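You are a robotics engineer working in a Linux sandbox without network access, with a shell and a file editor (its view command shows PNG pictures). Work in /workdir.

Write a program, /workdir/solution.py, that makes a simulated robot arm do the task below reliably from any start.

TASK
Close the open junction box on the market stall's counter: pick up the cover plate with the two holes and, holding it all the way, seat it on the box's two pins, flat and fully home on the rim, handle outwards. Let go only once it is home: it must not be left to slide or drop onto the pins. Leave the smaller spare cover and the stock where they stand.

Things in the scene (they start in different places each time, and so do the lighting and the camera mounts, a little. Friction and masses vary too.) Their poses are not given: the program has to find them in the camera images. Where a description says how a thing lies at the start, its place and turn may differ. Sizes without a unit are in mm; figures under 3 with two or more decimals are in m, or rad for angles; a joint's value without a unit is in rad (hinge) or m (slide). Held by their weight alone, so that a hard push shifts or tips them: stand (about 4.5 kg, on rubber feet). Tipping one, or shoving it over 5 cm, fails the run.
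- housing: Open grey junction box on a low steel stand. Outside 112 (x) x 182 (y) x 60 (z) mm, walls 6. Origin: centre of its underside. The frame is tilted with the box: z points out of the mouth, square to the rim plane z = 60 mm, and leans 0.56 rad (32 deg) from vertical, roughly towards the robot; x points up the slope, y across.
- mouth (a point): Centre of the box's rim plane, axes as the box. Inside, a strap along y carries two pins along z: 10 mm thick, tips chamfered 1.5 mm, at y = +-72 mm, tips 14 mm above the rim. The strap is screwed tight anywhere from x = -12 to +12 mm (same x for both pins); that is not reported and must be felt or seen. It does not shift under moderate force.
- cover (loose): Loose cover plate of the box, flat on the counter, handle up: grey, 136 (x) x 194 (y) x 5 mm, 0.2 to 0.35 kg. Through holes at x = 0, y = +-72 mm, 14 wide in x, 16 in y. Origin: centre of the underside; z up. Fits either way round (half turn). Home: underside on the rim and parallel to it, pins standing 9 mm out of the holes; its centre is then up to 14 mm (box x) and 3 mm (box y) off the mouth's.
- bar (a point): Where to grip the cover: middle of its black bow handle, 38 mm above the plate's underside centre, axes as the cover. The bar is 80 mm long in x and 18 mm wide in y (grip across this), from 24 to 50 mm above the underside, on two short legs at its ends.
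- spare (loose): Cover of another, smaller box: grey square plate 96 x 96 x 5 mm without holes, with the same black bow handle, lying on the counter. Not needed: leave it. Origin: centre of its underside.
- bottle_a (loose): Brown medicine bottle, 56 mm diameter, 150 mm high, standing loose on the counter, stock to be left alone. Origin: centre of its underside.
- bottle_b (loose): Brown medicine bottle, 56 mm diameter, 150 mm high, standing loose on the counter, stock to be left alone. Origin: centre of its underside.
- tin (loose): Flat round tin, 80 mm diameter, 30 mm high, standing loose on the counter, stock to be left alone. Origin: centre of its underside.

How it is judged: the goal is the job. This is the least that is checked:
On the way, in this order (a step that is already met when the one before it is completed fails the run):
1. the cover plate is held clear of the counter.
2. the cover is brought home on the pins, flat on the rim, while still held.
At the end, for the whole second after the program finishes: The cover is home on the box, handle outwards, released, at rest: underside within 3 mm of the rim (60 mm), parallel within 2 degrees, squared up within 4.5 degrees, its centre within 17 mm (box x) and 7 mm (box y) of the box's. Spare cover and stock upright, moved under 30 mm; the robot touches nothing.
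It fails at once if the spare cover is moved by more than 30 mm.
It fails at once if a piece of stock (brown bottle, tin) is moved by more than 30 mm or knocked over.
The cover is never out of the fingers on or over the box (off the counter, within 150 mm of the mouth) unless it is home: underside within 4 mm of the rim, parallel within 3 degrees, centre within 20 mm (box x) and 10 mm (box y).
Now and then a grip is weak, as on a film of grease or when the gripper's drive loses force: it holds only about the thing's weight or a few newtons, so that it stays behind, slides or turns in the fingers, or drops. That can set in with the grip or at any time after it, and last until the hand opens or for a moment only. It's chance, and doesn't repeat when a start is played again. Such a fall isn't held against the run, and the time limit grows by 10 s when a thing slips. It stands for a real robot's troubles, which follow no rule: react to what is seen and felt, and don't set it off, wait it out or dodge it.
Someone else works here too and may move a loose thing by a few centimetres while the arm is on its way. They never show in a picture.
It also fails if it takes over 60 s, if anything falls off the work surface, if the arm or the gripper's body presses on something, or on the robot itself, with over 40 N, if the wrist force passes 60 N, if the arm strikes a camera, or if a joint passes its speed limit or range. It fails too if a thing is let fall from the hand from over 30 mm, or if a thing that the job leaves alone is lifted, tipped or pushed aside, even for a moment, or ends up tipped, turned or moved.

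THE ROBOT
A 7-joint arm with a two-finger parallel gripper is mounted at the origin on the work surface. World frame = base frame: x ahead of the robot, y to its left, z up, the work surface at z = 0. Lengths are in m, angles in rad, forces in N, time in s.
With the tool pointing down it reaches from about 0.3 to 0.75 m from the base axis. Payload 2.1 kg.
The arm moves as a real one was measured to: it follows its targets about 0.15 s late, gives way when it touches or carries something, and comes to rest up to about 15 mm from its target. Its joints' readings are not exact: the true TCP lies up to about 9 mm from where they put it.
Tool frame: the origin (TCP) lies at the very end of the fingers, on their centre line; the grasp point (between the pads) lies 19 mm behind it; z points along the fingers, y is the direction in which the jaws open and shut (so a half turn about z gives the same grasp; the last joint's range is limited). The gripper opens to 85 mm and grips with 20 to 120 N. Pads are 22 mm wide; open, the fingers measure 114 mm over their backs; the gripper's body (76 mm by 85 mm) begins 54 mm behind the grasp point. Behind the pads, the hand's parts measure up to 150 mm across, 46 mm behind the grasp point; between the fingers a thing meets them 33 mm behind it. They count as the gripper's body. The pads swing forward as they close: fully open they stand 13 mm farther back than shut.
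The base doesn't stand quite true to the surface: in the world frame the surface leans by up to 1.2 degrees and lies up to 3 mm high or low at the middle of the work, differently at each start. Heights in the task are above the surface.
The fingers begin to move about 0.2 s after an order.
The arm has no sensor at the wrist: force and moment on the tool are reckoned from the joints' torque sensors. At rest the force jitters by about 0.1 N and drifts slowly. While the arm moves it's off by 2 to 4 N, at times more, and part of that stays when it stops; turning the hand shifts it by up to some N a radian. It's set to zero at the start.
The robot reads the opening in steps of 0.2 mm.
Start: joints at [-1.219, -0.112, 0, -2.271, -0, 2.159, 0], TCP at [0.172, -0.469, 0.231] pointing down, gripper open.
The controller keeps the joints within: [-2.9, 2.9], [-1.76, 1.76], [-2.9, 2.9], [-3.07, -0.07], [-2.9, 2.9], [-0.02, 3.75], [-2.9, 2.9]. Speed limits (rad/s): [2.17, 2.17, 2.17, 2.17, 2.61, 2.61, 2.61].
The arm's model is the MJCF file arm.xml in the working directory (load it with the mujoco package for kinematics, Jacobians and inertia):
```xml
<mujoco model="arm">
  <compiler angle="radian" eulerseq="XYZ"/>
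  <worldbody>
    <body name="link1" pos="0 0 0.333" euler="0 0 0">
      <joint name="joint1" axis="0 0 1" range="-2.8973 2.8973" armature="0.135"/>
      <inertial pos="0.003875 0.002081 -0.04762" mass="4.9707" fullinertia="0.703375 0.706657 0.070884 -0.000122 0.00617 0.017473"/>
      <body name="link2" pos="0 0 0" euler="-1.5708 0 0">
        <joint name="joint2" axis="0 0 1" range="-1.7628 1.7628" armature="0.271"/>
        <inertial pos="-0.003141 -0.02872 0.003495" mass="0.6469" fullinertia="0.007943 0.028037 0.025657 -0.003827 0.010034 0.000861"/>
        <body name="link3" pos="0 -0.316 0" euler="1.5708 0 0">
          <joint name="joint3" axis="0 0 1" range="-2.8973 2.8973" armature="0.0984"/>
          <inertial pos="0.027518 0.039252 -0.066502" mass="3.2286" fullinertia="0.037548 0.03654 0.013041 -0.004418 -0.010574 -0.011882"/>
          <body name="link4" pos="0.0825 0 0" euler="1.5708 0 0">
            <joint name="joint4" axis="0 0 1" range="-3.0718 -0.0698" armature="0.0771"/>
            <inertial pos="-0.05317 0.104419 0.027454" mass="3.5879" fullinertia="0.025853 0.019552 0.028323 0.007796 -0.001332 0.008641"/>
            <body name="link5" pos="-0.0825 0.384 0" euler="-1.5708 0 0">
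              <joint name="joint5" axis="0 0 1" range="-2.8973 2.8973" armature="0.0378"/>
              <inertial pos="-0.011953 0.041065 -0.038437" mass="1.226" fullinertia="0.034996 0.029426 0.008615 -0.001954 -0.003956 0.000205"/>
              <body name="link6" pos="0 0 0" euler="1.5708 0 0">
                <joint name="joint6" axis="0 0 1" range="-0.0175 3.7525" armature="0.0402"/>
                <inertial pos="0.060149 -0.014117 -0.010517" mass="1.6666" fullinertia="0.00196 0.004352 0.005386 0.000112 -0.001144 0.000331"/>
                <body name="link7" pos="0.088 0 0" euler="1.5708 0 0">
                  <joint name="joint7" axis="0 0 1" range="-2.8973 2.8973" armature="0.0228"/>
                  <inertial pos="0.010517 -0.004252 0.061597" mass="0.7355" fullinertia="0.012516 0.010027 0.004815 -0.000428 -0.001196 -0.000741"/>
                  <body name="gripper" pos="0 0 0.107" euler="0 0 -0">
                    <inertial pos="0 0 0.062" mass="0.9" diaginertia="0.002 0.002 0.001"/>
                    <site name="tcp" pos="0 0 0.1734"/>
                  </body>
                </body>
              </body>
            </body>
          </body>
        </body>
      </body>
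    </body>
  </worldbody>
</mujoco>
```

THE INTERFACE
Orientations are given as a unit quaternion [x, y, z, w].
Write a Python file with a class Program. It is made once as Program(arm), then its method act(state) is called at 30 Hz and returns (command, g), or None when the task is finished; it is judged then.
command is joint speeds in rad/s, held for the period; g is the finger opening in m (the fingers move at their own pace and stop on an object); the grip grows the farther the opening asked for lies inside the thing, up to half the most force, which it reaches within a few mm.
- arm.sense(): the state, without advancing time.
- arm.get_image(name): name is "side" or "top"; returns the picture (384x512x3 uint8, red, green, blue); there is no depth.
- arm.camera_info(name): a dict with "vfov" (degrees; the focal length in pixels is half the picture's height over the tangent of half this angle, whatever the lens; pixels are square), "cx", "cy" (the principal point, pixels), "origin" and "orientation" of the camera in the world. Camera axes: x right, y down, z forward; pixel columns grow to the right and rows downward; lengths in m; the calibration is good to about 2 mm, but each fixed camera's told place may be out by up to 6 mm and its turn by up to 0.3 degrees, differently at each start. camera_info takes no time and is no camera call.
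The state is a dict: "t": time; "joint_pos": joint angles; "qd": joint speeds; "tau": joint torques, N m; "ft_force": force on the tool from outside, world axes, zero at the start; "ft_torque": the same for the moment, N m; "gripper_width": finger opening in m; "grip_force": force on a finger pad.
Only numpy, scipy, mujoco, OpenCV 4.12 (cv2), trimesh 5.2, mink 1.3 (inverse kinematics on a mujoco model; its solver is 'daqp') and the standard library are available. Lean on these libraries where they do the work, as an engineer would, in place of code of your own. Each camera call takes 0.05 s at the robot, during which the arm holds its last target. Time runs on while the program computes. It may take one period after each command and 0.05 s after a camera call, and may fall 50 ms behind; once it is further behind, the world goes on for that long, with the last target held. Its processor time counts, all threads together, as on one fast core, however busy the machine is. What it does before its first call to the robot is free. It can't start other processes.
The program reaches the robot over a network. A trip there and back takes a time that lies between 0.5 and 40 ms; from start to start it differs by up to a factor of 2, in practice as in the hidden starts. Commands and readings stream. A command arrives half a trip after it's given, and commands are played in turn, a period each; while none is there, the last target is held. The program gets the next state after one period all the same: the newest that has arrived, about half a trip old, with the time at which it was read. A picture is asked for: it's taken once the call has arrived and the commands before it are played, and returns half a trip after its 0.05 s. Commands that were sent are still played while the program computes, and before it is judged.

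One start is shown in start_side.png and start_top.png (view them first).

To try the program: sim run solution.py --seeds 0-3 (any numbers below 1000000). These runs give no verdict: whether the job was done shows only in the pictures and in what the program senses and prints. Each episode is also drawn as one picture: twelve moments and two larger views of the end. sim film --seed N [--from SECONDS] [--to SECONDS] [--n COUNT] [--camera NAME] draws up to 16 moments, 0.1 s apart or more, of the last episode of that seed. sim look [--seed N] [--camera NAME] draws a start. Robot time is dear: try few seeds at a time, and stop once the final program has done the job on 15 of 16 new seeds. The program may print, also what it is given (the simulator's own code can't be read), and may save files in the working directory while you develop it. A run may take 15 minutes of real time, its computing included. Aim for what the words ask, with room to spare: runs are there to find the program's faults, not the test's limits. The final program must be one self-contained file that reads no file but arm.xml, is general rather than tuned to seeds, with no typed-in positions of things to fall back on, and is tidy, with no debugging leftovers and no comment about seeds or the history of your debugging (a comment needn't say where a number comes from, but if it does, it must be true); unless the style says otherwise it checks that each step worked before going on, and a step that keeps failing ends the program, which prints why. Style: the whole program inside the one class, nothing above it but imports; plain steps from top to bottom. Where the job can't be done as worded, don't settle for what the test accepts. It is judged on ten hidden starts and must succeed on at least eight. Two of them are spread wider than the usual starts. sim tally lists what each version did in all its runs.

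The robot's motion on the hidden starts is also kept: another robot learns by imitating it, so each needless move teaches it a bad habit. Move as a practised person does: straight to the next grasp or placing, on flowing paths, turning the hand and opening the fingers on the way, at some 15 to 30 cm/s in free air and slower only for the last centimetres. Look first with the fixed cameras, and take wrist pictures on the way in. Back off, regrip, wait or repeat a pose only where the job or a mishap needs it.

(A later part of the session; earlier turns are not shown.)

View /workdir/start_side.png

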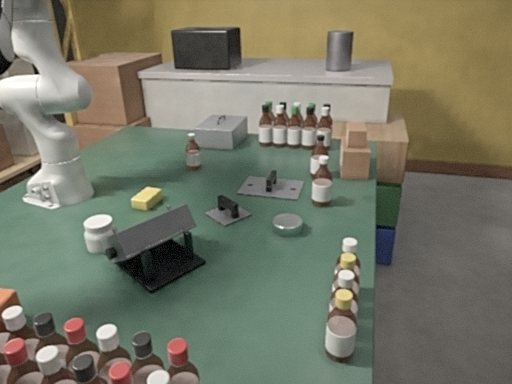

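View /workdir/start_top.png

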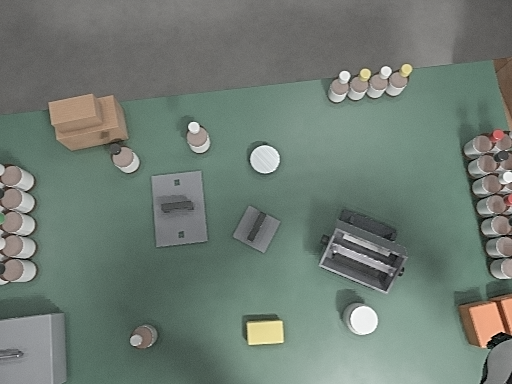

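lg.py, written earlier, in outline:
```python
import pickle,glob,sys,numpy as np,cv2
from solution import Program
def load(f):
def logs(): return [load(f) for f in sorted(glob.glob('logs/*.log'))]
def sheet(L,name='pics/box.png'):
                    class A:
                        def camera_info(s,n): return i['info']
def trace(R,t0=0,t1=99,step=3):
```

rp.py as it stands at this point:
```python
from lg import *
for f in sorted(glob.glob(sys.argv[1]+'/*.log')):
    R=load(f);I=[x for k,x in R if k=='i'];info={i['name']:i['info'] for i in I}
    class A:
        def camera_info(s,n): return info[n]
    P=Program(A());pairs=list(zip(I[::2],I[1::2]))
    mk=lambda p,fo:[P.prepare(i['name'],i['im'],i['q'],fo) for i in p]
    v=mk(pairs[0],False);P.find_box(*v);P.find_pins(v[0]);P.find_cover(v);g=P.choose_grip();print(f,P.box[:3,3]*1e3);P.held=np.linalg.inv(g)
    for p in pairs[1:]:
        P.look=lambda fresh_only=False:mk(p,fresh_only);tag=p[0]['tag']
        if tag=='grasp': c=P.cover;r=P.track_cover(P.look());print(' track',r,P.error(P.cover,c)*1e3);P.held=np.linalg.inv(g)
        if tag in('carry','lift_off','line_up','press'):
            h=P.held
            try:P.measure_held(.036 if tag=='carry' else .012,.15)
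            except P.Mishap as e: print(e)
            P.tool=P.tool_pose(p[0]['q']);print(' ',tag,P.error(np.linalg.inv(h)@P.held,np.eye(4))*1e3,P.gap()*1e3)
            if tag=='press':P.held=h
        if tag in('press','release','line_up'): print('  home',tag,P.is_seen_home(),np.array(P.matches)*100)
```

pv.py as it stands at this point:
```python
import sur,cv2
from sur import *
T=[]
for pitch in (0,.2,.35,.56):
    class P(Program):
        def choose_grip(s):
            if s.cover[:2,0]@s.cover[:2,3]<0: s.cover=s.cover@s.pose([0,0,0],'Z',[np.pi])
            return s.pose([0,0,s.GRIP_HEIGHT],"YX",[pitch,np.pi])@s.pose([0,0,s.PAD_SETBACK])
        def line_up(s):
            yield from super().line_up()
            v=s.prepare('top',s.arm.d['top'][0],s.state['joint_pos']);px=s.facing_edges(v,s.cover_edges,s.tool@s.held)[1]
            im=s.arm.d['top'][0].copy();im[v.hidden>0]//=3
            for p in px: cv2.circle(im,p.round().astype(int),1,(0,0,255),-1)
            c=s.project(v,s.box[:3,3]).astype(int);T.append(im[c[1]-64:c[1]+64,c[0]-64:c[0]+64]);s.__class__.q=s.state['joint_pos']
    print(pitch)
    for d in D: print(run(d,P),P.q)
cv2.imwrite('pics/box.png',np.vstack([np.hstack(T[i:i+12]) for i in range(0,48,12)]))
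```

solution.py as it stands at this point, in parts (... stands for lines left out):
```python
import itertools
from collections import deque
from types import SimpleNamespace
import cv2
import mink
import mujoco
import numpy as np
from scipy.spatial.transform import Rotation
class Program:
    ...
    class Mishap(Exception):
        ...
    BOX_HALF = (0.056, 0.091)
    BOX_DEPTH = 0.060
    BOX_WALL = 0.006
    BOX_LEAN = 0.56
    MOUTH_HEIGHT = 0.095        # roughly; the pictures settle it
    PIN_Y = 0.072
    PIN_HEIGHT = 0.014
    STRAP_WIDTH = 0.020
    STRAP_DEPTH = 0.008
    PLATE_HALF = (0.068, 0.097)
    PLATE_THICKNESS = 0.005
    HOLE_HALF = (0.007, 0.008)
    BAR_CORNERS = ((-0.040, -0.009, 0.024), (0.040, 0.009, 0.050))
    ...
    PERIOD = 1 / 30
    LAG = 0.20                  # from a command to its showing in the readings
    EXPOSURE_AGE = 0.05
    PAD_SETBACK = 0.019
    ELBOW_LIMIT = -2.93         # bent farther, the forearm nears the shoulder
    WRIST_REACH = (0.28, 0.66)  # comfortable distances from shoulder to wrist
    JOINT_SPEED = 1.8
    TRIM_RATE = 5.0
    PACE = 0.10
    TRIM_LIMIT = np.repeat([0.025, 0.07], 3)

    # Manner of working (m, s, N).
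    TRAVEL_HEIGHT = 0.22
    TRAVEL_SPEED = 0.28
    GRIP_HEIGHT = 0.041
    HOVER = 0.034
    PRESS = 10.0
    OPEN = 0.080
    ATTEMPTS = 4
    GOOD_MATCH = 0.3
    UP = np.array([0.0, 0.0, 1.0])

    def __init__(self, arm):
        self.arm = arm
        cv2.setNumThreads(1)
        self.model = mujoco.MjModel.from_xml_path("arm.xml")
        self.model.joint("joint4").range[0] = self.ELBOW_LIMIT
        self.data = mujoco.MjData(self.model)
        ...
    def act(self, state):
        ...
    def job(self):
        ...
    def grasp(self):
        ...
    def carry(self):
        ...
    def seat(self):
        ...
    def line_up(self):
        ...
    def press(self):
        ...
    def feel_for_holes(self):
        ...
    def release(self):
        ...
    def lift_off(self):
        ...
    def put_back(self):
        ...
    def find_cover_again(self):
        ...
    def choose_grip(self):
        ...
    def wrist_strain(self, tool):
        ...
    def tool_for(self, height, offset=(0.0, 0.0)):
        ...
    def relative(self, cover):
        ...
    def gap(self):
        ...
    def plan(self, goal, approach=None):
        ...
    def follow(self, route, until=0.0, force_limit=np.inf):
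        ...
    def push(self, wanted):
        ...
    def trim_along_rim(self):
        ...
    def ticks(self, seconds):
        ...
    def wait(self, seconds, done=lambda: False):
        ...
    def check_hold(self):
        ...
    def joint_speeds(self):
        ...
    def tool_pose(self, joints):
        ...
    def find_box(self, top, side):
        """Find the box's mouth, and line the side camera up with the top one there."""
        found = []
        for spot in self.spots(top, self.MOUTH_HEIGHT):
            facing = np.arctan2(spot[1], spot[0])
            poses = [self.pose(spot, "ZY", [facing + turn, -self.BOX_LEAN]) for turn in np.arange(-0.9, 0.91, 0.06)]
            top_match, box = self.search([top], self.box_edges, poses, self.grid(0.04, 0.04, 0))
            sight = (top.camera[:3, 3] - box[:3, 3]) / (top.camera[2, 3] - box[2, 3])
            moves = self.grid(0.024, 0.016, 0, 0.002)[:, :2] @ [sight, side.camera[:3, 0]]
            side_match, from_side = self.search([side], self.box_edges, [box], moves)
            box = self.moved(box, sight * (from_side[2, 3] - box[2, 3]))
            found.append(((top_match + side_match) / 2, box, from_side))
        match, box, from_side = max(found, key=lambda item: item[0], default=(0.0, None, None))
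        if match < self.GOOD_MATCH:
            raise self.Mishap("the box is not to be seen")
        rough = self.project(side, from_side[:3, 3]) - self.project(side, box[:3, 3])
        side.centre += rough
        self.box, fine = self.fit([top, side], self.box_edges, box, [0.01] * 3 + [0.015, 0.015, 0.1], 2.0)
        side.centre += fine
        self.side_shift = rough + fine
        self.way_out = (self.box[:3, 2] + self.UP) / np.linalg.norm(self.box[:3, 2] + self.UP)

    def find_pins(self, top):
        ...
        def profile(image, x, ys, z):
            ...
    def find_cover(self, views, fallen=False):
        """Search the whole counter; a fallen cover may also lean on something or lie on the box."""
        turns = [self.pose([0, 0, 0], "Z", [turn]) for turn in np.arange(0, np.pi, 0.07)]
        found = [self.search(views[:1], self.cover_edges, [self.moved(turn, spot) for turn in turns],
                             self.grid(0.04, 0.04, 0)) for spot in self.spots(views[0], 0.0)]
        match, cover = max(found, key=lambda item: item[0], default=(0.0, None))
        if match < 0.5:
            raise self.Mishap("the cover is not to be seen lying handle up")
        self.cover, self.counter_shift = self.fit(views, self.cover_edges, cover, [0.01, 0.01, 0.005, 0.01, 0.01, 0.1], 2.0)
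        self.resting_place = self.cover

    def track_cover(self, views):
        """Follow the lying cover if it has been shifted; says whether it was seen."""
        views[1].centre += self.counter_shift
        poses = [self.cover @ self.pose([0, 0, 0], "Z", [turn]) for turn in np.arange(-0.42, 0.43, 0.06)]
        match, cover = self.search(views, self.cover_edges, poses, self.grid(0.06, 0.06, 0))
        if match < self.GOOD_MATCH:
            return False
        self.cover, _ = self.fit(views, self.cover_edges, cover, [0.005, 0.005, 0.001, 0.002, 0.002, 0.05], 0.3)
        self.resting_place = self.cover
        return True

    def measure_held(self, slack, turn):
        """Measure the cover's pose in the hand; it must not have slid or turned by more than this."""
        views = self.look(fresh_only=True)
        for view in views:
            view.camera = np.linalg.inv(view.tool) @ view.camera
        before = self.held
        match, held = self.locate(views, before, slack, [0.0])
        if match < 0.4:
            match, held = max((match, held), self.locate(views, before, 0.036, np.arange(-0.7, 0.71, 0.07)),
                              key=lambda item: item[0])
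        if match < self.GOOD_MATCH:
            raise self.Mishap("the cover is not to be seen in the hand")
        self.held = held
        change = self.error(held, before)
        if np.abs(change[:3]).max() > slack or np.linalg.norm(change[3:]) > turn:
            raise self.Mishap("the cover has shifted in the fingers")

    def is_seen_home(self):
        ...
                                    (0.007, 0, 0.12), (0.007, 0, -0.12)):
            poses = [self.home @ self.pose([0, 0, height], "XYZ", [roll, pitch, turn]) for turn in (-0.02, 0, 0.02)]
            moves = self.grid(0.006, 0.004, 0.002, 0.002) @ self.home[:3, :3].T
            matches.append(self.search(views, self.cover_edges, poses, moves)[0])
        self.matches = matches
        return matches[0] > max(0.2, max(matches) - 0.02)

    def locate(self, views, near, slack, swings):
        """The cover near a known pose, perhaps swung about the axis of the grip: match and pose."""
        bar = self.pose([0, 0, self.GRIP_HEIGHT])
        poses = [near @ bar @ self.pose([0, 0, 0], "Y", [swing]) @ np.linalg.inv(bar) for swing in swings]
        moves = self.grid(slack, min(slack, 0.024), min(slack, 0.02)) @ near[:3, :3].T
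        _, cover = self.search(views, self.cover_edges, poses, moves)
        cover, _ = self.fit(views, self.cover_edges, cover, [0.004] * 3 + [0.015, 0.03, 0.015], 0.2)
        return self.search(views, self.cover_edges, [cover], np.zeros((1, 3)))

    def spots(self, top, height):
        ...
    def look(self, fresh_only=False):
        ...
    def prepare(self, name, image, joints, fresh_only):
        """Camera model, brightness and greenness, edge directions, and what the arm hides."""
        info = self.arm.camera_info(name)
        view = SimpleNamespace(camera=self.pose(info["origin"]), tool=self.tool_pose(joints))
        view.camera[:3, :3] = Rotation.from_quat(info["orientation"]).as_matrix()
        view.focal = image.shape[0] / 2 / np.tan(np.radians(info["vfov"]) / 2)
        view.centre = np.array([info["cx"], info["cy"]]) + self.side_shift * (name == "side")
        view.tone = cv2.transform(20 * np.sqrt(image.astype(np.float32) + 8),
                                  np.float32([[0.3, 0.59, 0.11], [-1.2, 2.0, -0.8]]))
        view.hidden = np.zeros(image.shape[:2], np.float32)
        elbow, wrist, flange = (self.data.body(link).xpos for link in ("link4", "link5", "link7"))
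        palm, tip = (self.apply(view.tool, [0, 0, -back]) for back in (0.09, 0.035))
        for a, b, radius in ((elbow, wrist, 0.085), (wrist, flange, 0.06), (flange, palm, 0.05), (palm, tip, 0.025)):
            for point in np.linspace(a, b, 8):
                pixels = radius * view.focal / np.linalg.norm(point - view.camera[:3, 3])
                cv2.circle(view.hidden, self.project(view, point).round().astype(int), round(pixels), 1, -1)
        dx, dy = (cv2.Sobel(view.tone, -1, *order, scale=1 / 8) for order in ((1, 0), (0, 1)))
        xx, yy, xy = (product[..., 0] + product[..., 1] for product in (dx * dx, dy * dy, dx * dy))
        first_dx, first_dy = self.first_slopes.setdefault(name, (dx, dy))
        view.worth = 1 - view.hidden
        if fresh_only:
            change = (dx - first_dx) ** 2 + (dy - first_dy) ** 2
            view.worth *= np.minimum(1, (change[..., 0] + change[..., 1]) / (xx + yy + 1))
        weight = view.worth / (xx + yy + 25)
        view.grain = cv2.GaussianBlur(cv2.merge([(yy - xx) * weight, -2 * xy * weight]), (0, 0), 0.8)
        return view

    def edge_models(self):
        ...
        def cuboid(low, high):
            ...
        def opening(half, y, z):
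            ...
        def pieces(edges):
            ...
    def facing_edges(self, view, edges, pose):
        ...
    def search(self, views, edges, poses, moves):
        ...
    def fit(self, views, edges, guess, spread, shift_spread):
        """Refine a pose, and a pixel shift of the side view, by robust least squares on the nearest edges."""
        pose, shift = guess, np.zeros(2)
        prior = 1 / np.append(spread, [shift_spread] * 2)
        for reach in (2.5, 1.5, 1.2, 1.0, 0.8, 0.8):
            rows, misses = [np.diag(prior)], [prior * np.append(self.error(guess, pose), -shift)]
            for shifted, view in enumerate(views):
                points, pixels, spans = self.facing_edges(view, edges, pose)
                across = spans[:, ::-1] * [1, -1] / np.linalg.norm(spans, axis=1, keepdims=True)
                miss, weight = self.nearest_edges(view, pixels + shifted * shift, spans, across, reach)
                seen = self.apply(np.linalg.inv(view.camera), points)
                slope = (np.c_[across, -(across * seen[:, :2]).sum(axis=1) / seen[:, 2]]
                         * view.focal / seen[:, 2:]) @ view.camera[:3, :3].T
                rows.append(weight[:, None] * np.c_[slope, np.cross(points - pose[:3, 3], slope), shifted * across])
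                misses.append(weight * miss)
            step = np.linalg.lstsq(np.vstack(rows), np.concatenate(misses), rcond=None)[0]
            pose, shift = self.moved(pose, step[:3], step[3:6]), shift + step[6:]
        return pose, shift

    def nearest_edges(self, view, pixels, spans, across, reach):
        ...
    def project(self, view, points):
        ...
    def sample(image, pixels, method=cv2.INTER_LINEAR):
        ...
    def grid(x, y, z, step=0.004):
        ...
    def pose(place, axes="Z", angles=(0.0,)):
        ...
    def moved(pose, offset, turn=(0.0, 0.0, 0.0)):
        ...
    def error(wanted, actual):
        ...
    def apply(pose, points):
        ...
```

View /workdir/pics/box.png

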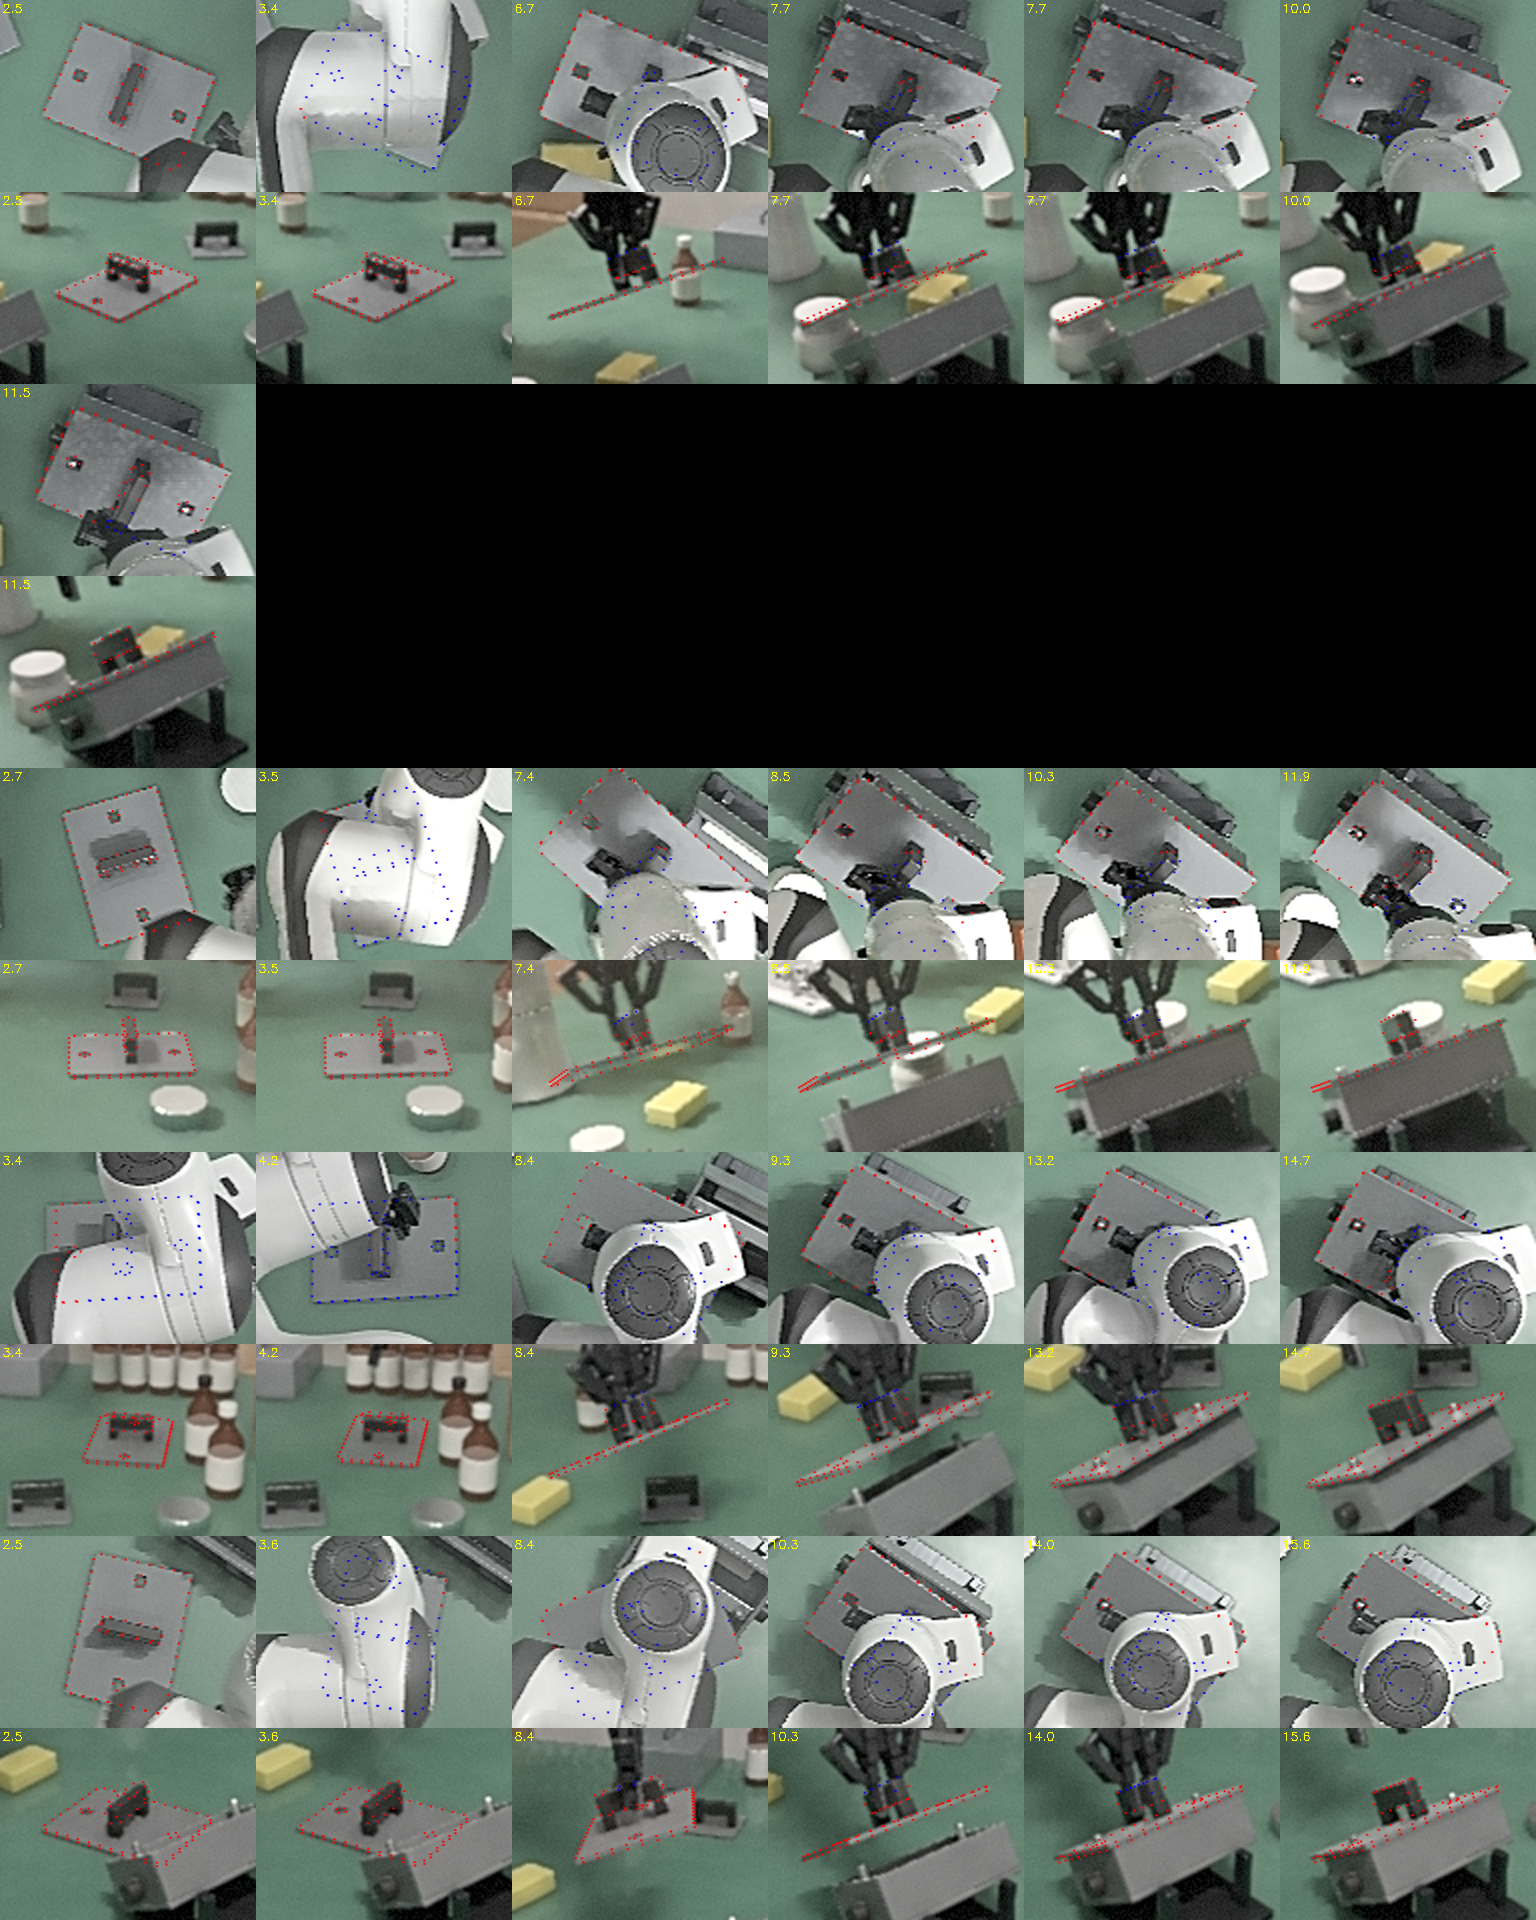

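```bash
cd /workdir; cat > ed.py <<'E'
class Ed:
    def __init__(s,f='solution.py'): s.f=f; s.s=open(f).read()
    def rep(s,a,b):
        assert s.s.count(a)==1,(s.s.count(a),a); s.s=s.s.replace(a,b); s.save()
    def span(s,a,b,new):
        i=s.s.index(a); j=s.s.index(b,i); s.s=s.s[:i]+new+s.s[j:]; s.save()
    def save(s): open(s.f,'w').write(s.s)
E
python - <<'E'
from ed import Ed
e=Ed()
e.span('        elbow, wrist, flange =','        dx, dy = (cv2','''        for link, start, end, radius in self.ARM_CAPSULES:
            body = self.data.body(link)
            for point in np.linspace(start, end, 5) @ body.xmat.reshape(3, 3).T + body.xpos:
                pixels = radius * view.focal / np.linalg.norm(point - view.camera[:3, 3])
                cv2.circle(view.hidden, self.project(view, point).round().astype(int), round(pixels), 1, -1)
''')
e.rep('''    TRIM_LIMIT = np.repeat([0.025, 0.07], 3)
''','''    TRIM_LIMIT = np.repeat([0.025, 0.07], 3)
    ARM_CAPSULES = (            # link, two ends, radius: what the arm hides in a picture
        ("link3", (0, 0, -0.25), (0.04, 0, -0.02), 0.065),
        ("link4", (0, 0, -0.05), (0, 0, 0.05), 0.065),
        ("link5", (0, 0, -0.35), (0, 0, -0.21), 0.062),
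        ("link5", (0, 0.05, -0.19), (0, 0.09, -0.03), 0.045),
        ("link5", (0, 0.08, 0), (0, 0, 0), 0.052),
        ("link6", (0, 0, 0), (0.088, 0, 0), 0.052),
        ("link7", (0, 0, -0.03), (0, 0, 0.16), 0.047),
        ("link7", (0.03, 0.03, 0.08), (0.05, 0.05, 0.08), 0.034),
        ("gripper", (0, -0.045, 0.10), (0, 0.045, 0.10), 0.022),
        ("gripper", (0, 0, 0.08), (0, 0, 0.14), 0.022))
''')
# counter tilt from the box
e.rep('''        turns = [self.pose([0, 0, 0], "Z", [turn]) for turn in np.arange(0, np.pi, 0.07)]
''','''        turns = [self.pose([0, 0, 0], "Z", [turn]) for turn in np.arange(0, np.pi, 0.07)]
''')
E
cat > rp.py <<'E'
from lg import *
from scipy.spatial.transform import Rotation as Ro
def cases(d='keep'):
  for f in sorted(glob.glob(d+'/*.log')):
    R=load(f);I=[x for k,x in R if k=='i'];T=[x for k,x in R if k=='t'];info={i['name']:i['info'] for i in I}
    class A:
        def camera_info(s,n,info=info): return info[n]
    P=Program(A());pairs=list(zip(I[::2],I[1::2]))
    mk=lambda p,fo,P=P:[P.prepare(i['name'],i['im'],i['q'],fo) for i in p]
    v=mk(pairs[0],False);P.find_box(*v);P.find_pins(v[0]);P.find_cover(v);g=P.choose_grip()
    yield P,g,pairs,mk,T
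if __name__=='__main__':
  IM=[]
  for P,g,pairs,mk,T in cases():
    if any(t['tag']=='put_back' for t in T): continue
    tg=[t for t in T if t['tag']=='carry'][0]['tool']
    n=(P.box@P.pose([0,0,0],'Y',[.56]))[:3,2]
    C=tg@np.linalg.inv(g)
    pitch=lambda n:np.arctan2(n@C[:3,0],n@C[:3,2])*1e3
    out=[pitch(P.UP),pitch(P.cover[:3,2]),pitch(n)]
    P.held=h0=np.linalg.inv(g);s=''
    L=[p for p in pairs if p[0]['tag'] in('carry','line_up')]
    for p in L:
        P.look=lambda fresh_only=False:mk(p,fresh_only);P.measure_held(.036 if p is L[0] else .012,.15)
        s+=' %s'%(P.error(np.linalg.inv(h0)@P.held,np.eye(4))*1e3)
    te=[t for t in T if t['tag']=='release'][0];P.tool=te['tool']
    # centre of pressure
    pr=[t for t in T if t['tag']=='press' and t['gap'][2]-te['gap'][2]>.0015][-5:]
    dF=te['ft_force']-np.mean([t['ft_force'] for t in pr],0);dT=te['ft_torque']-np.mean([t['ft_torque'] for t in pr],0)
    c=(P.tool@P.held)[:3,3];B=P.box[:3,:3];cop=[]
    for back in (0,.1734):
        M=(dT+np.cross(P.apply(P.tool,np.array([0,0,-back]))-c,dF))@B;F=dF@B;cop+=[-M[1]/F[2]*1e3,M[0]/F[2]*1e3]
    print(P.box[:2,3]*1e3,np.array(out),s,'END',P.gap()*1e3,'cop',np.array(cop))
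    for p in (pairs[2],L[-1]):
        v=mk(p,False)[0];im=p[0]['im'][...,::-1].copy();cv2.drawContours(im,cv2.findContours(v.hidden.astype(np.uint8),0,1)[0],-1,(0,0,255));IM.append(im)
  cv2.imwrite('pics/box.png',np.vstack([np.hstack(IM[i:i+3]) for i in (0,3,6)]))
E
python rp.py
```

View /workdir/pics/box.png

```text
[ 595.1 -186. ] [-1.4  4.7  4.3]  [-17.   11.9   6.6  14.5  12.1   1.7] [-19.5  10.2   5.    2.1  23.6  -9.8] END [-0.6 -0.   2.2  4.9  1.6  1.3] cop [-137.7   22.7  -92.2   -4.9]
Traceback (most recent call last):
  File "/workdir/rp.py", line 26, in <module>
    te=[t for t in T if t['tag']=='release'][0];P.tool=te['tool']
       ~~~~~~~~~~~~~~~~~~~~~~~~~~~~~~~~~~~~~^^^
IndexError: list index out of range
```

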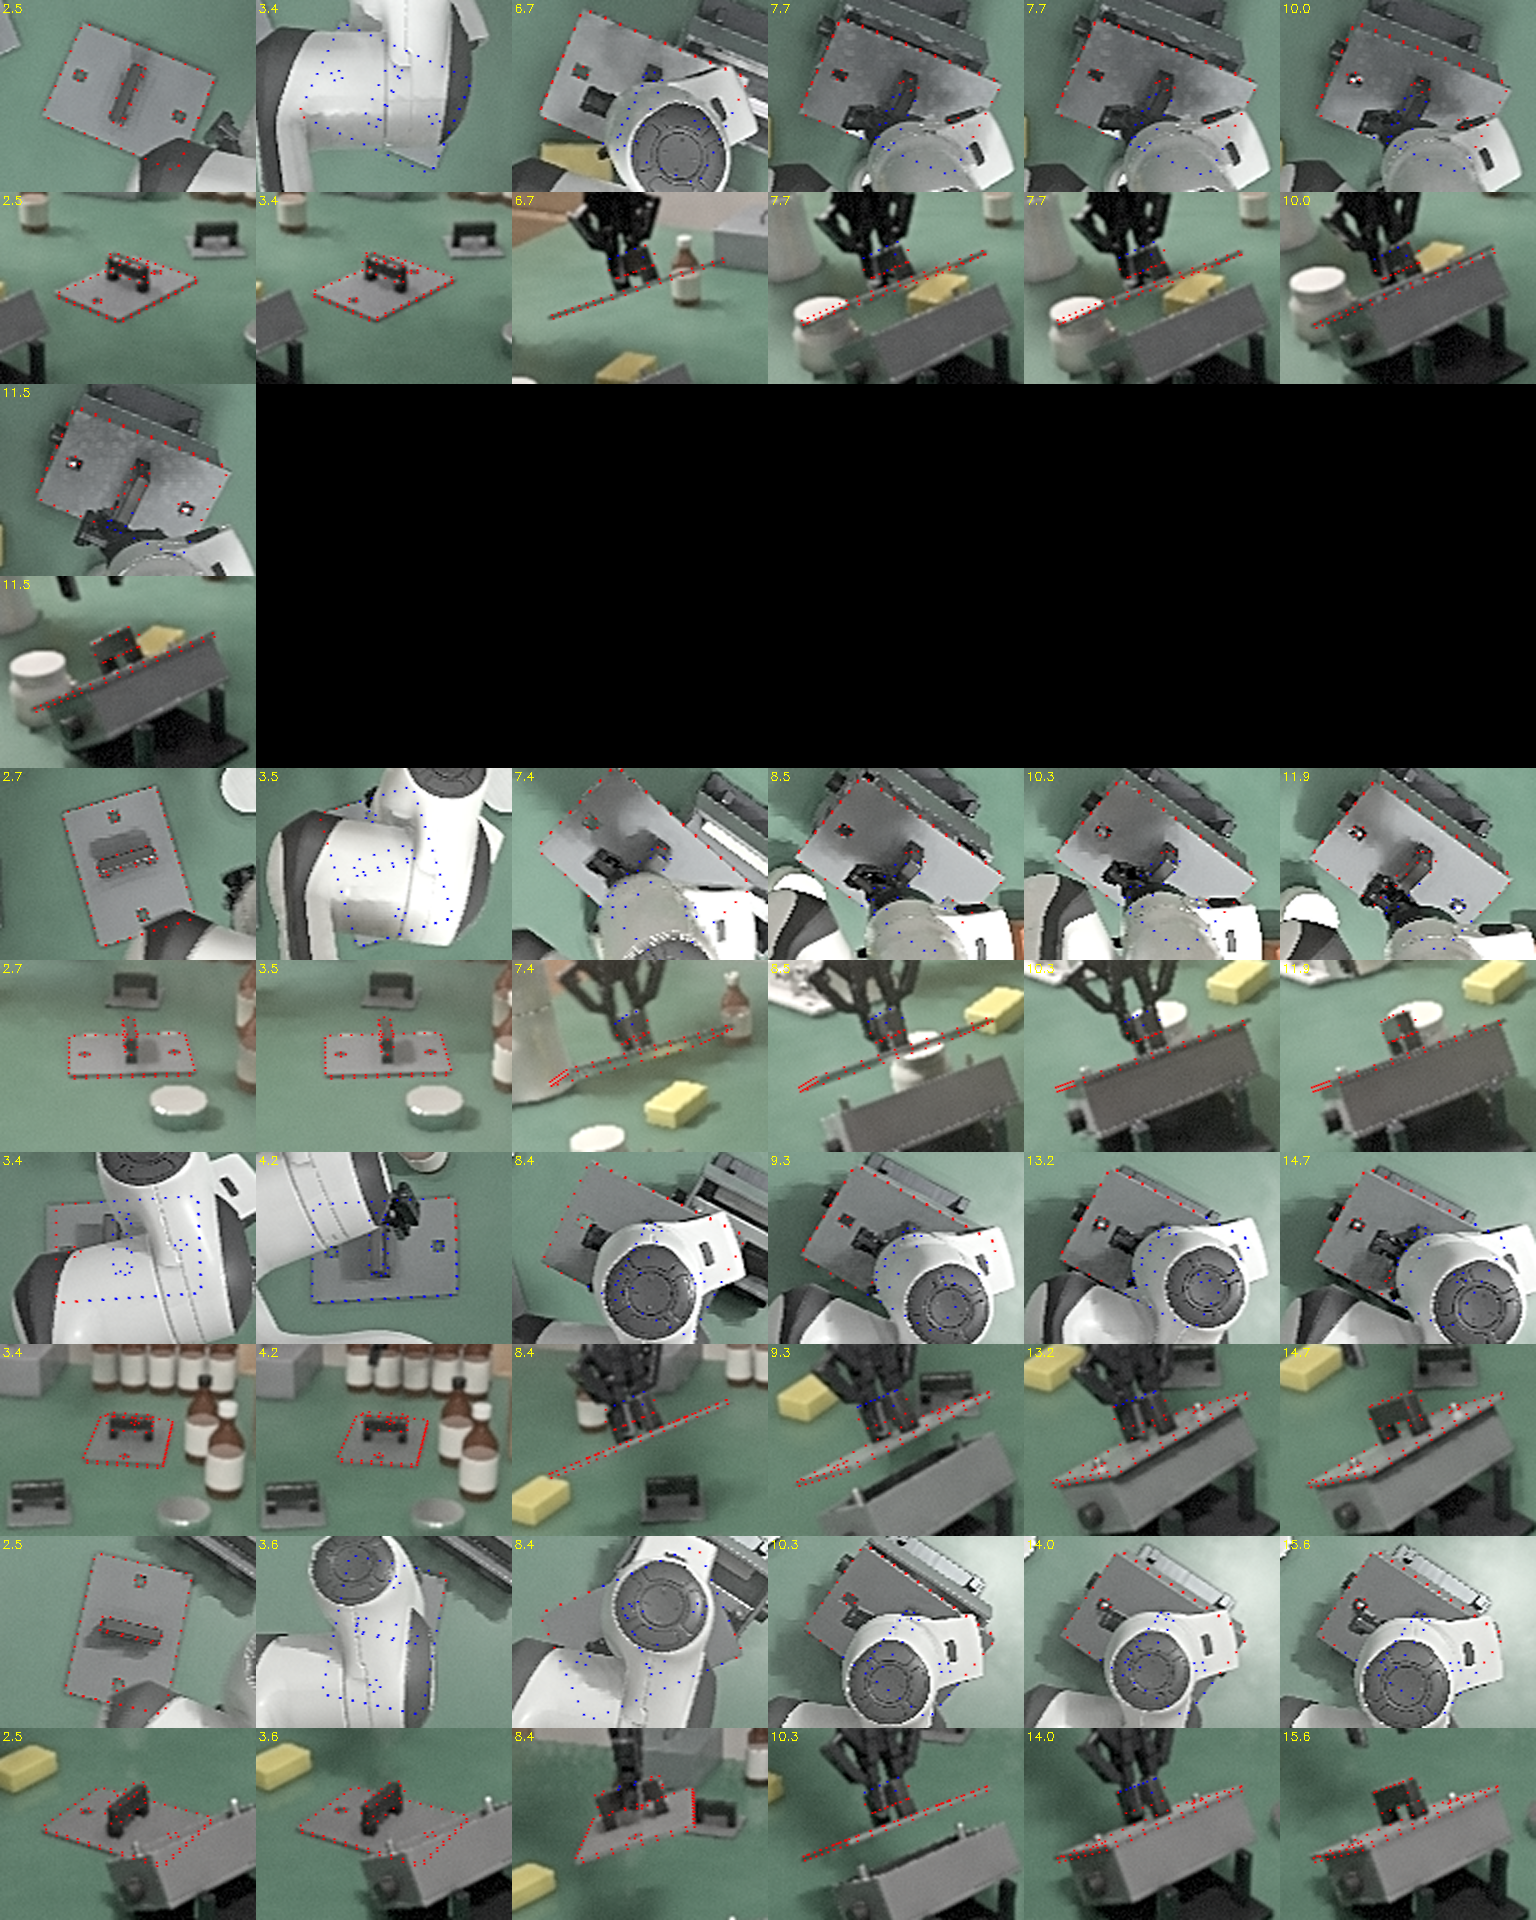

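```bash
cd /workdir; rm keep/1799225453.068_7301.log; python rp.py; python - <<'E'
from ed import Ed
e=Ed()
e.span('        match, held = self.locate(views, before, slack, [0.0])','        if match < self.GOOD_MATCH:\n            raise self.Mishap("the cover is not to be seen in the hand','''        match, held = self.locate(views, before, self.grid(slack, min(slack, 0.024), min(slack, 0.02)), [0.0])
        if match < 0.4:
            swung = self.locate(views, before, self.grid(0.02, 0.02, 0.02, 0.005), np.arange(-0.7, 0.71, 0.07))
            if swung[0] > match + 0.05:
                match, held = swung
''')
e.rep('def locate(self, views, near, slack, swings)','def locate(self, views, near, moves, swings)')
e.span('        moves = self.grid(slack, min(slack, 0.024), min(slack, 0.02)) @','        return self.search(views, self.cover_edges, [cover], np.zeros','''        _, cover = self.search(views, self.cover_edges, poses, moves @ near[:3, :3].T)
        _, cover = self.search(views, self.cover_edges, [cover], self.grid(0.005, 0.005, 0.005, 0.00125))
        cover, _ = self.fit(views, self.cover_edges, cover, [0.002] * 3 + [0.005, 0.004, 0.006], 0.2)
''')
e.rep('(2.5, 1.5, 1.2, 1.0, 0.8, 0.8)','(1.8, 1.4, 1.1, 0.9, 0.8)')
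E
echo; python rp.py
```

View /workdir/pics/box.png

```text
[ 595.1 -186. ] [-1.4  4.7  4.3]  [-17.   11.9   6.6  14.5  12.1   1.7] [-19.5  10.2   5.    2.1  23.6  -9.8] END [-0.6 -0.   2.2  4.9  1.6  1.3] cop [-137.7   22.7  -92.2   -4.9]
[ 535.7 -202.7] [-8.8 -0.5 -6.1]  [-4.  -1.3  9.1  4.3  5.1 -6.7] [ -5.8  -0.8   8.4   6.3  18.8 -15.6] END [ -1.3  -1.    0.1 -17.9  28.4   2.8] cop [-74.8 -37.1 -26.6 -16.1]
[ 622.2 -265.5] [  4.5   0.1 -16.8]  [-1.2  0.5  1.2 -0.5 12.9  1.6] [-1.8  1.   1.8  2.4 22.4  0.2] END [-0.  -0.1 -0.3  2.1 -2.6 -1. ] cop [-38.6 -69.4  14.9 -68.2]
[ 381.5 -212.7] [ 8.5 -2.6  6.3]  [-3.9  1.8  1.1 27.3 10.9  3.4] [-3.1 -1.2  1.8 20.1  3.   1.9] END [-0.2  0.5  0.   6.1  0.3  0.6] cop [-158.4  -33.2  -74.4  -39. ]
[ 486.2 -354.3] [ -2.3  -1.2 -22.6]  [-2.3  3.7  4.1  4.9 -3.9 -3. ] [ -4.    2.2   2.1  -5.9 -28.9  -0.7] END [-2.   0.  -1.   5.9  5.3  7.3] cop [-50.5 -48.4  13.7 -61.8]
[ 406.3 -235.5] [ 1.  -1.7  7.8]  [ 5.1  3.2  1.9  0.3  9.2 11.6] [  8.    0.2   6.1 -11.6  39.1   5.8] END [  1.   -1.9   5.8  -2.2 -13.6  -4.5] cop [-161.1    5.   -87.1   -6.6]
[ 529.1 -244.7] [-5.6 -1.9  7.2]  [ 1.3  1.9 -0.6 -3.1 -5.1 -3.6] [ -0.1  -0.8  -0.   -4.4  10.4 -14. ] END [-0.7  0.1 -0.8 -0.3 -2.6 -0. ] cop [-119.2    5.7  -84.4   -8. ]
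[ 488.9 -264.9] [-13.8   0.2 -32.4]  [  1.1   8.2  -3.9  -8.3 -25.   -2.3] [  1.8   6.8  -3.7  -7.2 -25.1 -12.2] END [-0.5  0.1 -0.4 -0.5 -1.4 -3.4] cop [-134.5  -61.8  -83.   -96.8]
[ 538.5 -255.8] [-9.   0.4 -4.4]  [-5.2  1.9  4.6 -0.8 10.4  0.2] [ -6.3   1.7   3.7 -10.   -8.    2. ] END [-1.3  1.6  0.8  0.7  7.3  4.5] cop [-55.8 -18.   13.6 -45.2]
[ 364.4 -342.1] [-6.7  0.7 -8.1]  [ -1.2   3.6   3.2   2.5  -1.7 -16.7] [-0.7 -1.7  5.5  8.3 -9.1 -8.3] END [  0.4   1.2   2.6  -1.3  -5.5 -19.6] cop [ -86.4   38.5 -107.1   37.2]
[ 593.5 -273.5] [ -0.9  -0.9 -17.3]  [ -8.9   4.3   3.8  -4.4 -10.9   4.7] [-13.    4.2   0.5 -24.  -20.   -9.7] END [ -3.3  -0.8  -1.6 -23.8  23.1   3.7] cop [-63.1 -18.6  19.7 -25.8]
[ 576.3 -128.9] [15.7 -1.2 10.6]  [ 4.3  5.3  8.6 24.6 21.6  3.5] [ 6.9  5.9  7.9 12.4 -0.3 -2. ] END [  1.    0.8   3.2  18.3 -24.2  -8.4] cop [-72.8 -38.3  -7.1 -44.7]
[ 595.1 -236.5] [ 6.6  1.3 -3.7]  [-8.1  8.7 -5.9  1.4 21.  -0.4] [-11.9   7.3  -3.4  10.4  16.8  -6.4] END [-0.   0.1  0.5 -0.8 -2.1 -2.3] cop [ -76.6  -62.3  -26.2 -112. ]
[ 631.5 -216.5] [ -6.8  -1.1 -14.1]  [-3.7  7.4 -2.7  9.3  4.  -4.2] [-11.    4.5   2.3   1.6  -4.1  -8.5] END [-1.   0.7  4.2 -0.5 10.3  8.2] cop [-167.   -18.6  -95.8   -5.3]

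[ 595.1 -186. ] [-1.4  6.   4.7]  [-17.5  12.1   5.    1.7   2.6   2.4] [-19.   10.2   4.4  -2.1   5.8  -2.2] END [ -0.3  -0.    1.6   0.8 -16.6   8.7] cop [-138.1   22.7  -92.6   -5. ]
[ 535.7 -202.7] [-8.8 -1.  -5.1]  [-3.6 -1.2  9.6  4.2 -3.1 -2.6] [-5.  -0.8  9.8 -2.2 -4.5 -6.9] END [ -0.5  -1.    1.6 -27.1   4.4  12.1] cop [-75.7 -37.3 -27.5 -16.2]
[ 622.2 -265.4] [  4.5   0.  -16.7]  [-1.2  0.7  1.1 -0.   4.8  0.9] [-1.8  0.9  1.1  0.6  7.8  1.8] END [ -0.3  -0.2  -1.1   0.8 -16.8   0.4] cop [-38.6 -69.3  15.  -68.1]
[ 381.5 -212.7] [ 8.5 -7.1  6.2]  [-4.3  1.7 -0.3 10.4 -4.1  3.4] [-5.1 -0.9  1.5 14.9 -1.9  2.7] END [-2.5  0.9 -0.3  1.  -4.7  1.1] cop [-156.3  -33.5  -72.3  -39.3]
[ 486.1 -354.3] [ -2.3  -1.6 -22.5]  [-2.5  3.6  3.6  2.5 -3.3 -1. ] [-4.5  2.3  3.1  0.4 -5.2 -2.3] END [-2.4  0.2  0.  13.  29.2  5.6] cop [-50.2 -48.4  13.9 -61.8]
[ 406.3 -235.5] [ 1.  -5.5  8.5]  [4.9 3.3 1.7 0.7 4.8 6.4] [ 7.   0.1  4.2 -4.7  7.4  7.1] END [  0.2  -1.9   3.9   4.2 -46.   -3.1] cop [-159.9    5.   -86.    -6.5]
[ 529.1 -244.7] [-5.6 -5.2  5.2]  [ 1.5  1.9 -1.  -0.3  1.6 -0.4] [ 1.6 -0.9  0.1 -2.5  5.2 -4.9] END [ 0.9 -0.1 -0.8  2.4 -6.   8.7] cop [-120.8    5.8  -86.1   -7.9]
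[ 489.1 -265.3] [-13.8   0.4 -23.2]  [ 0.8  8.3 -3.7 -0.1 -4.  -2.7] [ 1.3  6.9 -3.   2.7 -3.8 -4.7] END [-0.3  0.5  2.  10.5  7.5  3.4] cop [-134.3  -61.5  -82.8  -96.6]
[ 538.5 -255.9] [-9.   0.2 -4.2]  [-5.1  1.9  4.4  0.2  3.8  0.2] [-6.5  1.6  3.5 -7.5 -2.  -0.2] END [-1.5  1.5  0.8  3.4 13.4  2.1] cop [-55.6 -17.9  13.7 -45.1]
[ 364.4 -341.9] [ -6.7   1.  -11.9]  [-1.4  3.4  3.5  0.8 -1.3 -6. ] [-0.9 -1.9  5.3  3.9 -0.2 -6.8] END [  0.2   0.9   2.3  -3.8   6.9 -18.4] cop [ -86.4   38.7 -107.    37.4]
[ 593.5 -273.5] [ -0.9  -1.8 -16.6]  [-9.   4.3  4.1 -4.  -4.7  0.5] [-12.8   4.5   2.   -7.5  -9.4  -5. ] END [-3.2 -0.5 -0.3 -6.8 33.2  7.9] cop [-63.7 -18.8  19.1 -26.1]
[ 576.3 -128.9] [15.7  1.2 10.8]  [4.3 5.4 7.2 6.3 0.3 4.2] [ 6.8  5.8  7.9  7.1 -1.7  1.7] END [  1.1   0.7   3.3  12.6 -25.2  -4.9] cop [-72.7 -38.2  -7.1 -44.6]
[ 595.3 -236.3] [ 6.6  0.8 -3.2]  [-7.7  9.  -5.4  0.5  3.3 -2. ] [-11.7   7.2  -3.4   5.2   5.8  -3.2] END [ -0.2  -0.2  -0.2  -7.  -17.7   2.6] cop [ -76.8  -62.4  -26.3 -112.1]
[ 631.6 -216.6] [ -6.8  -4.4 -15.3]  [-3.9  7.4 -3.1  4.   0.6 -1. ] [-10.8   4.6   2.3   2.   -1.9  -3.5] END [-0.9  0.8  4.3 -0.4  9.6 12.9] cop [-167.3  -18.7  -96.1   -5.4]
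```

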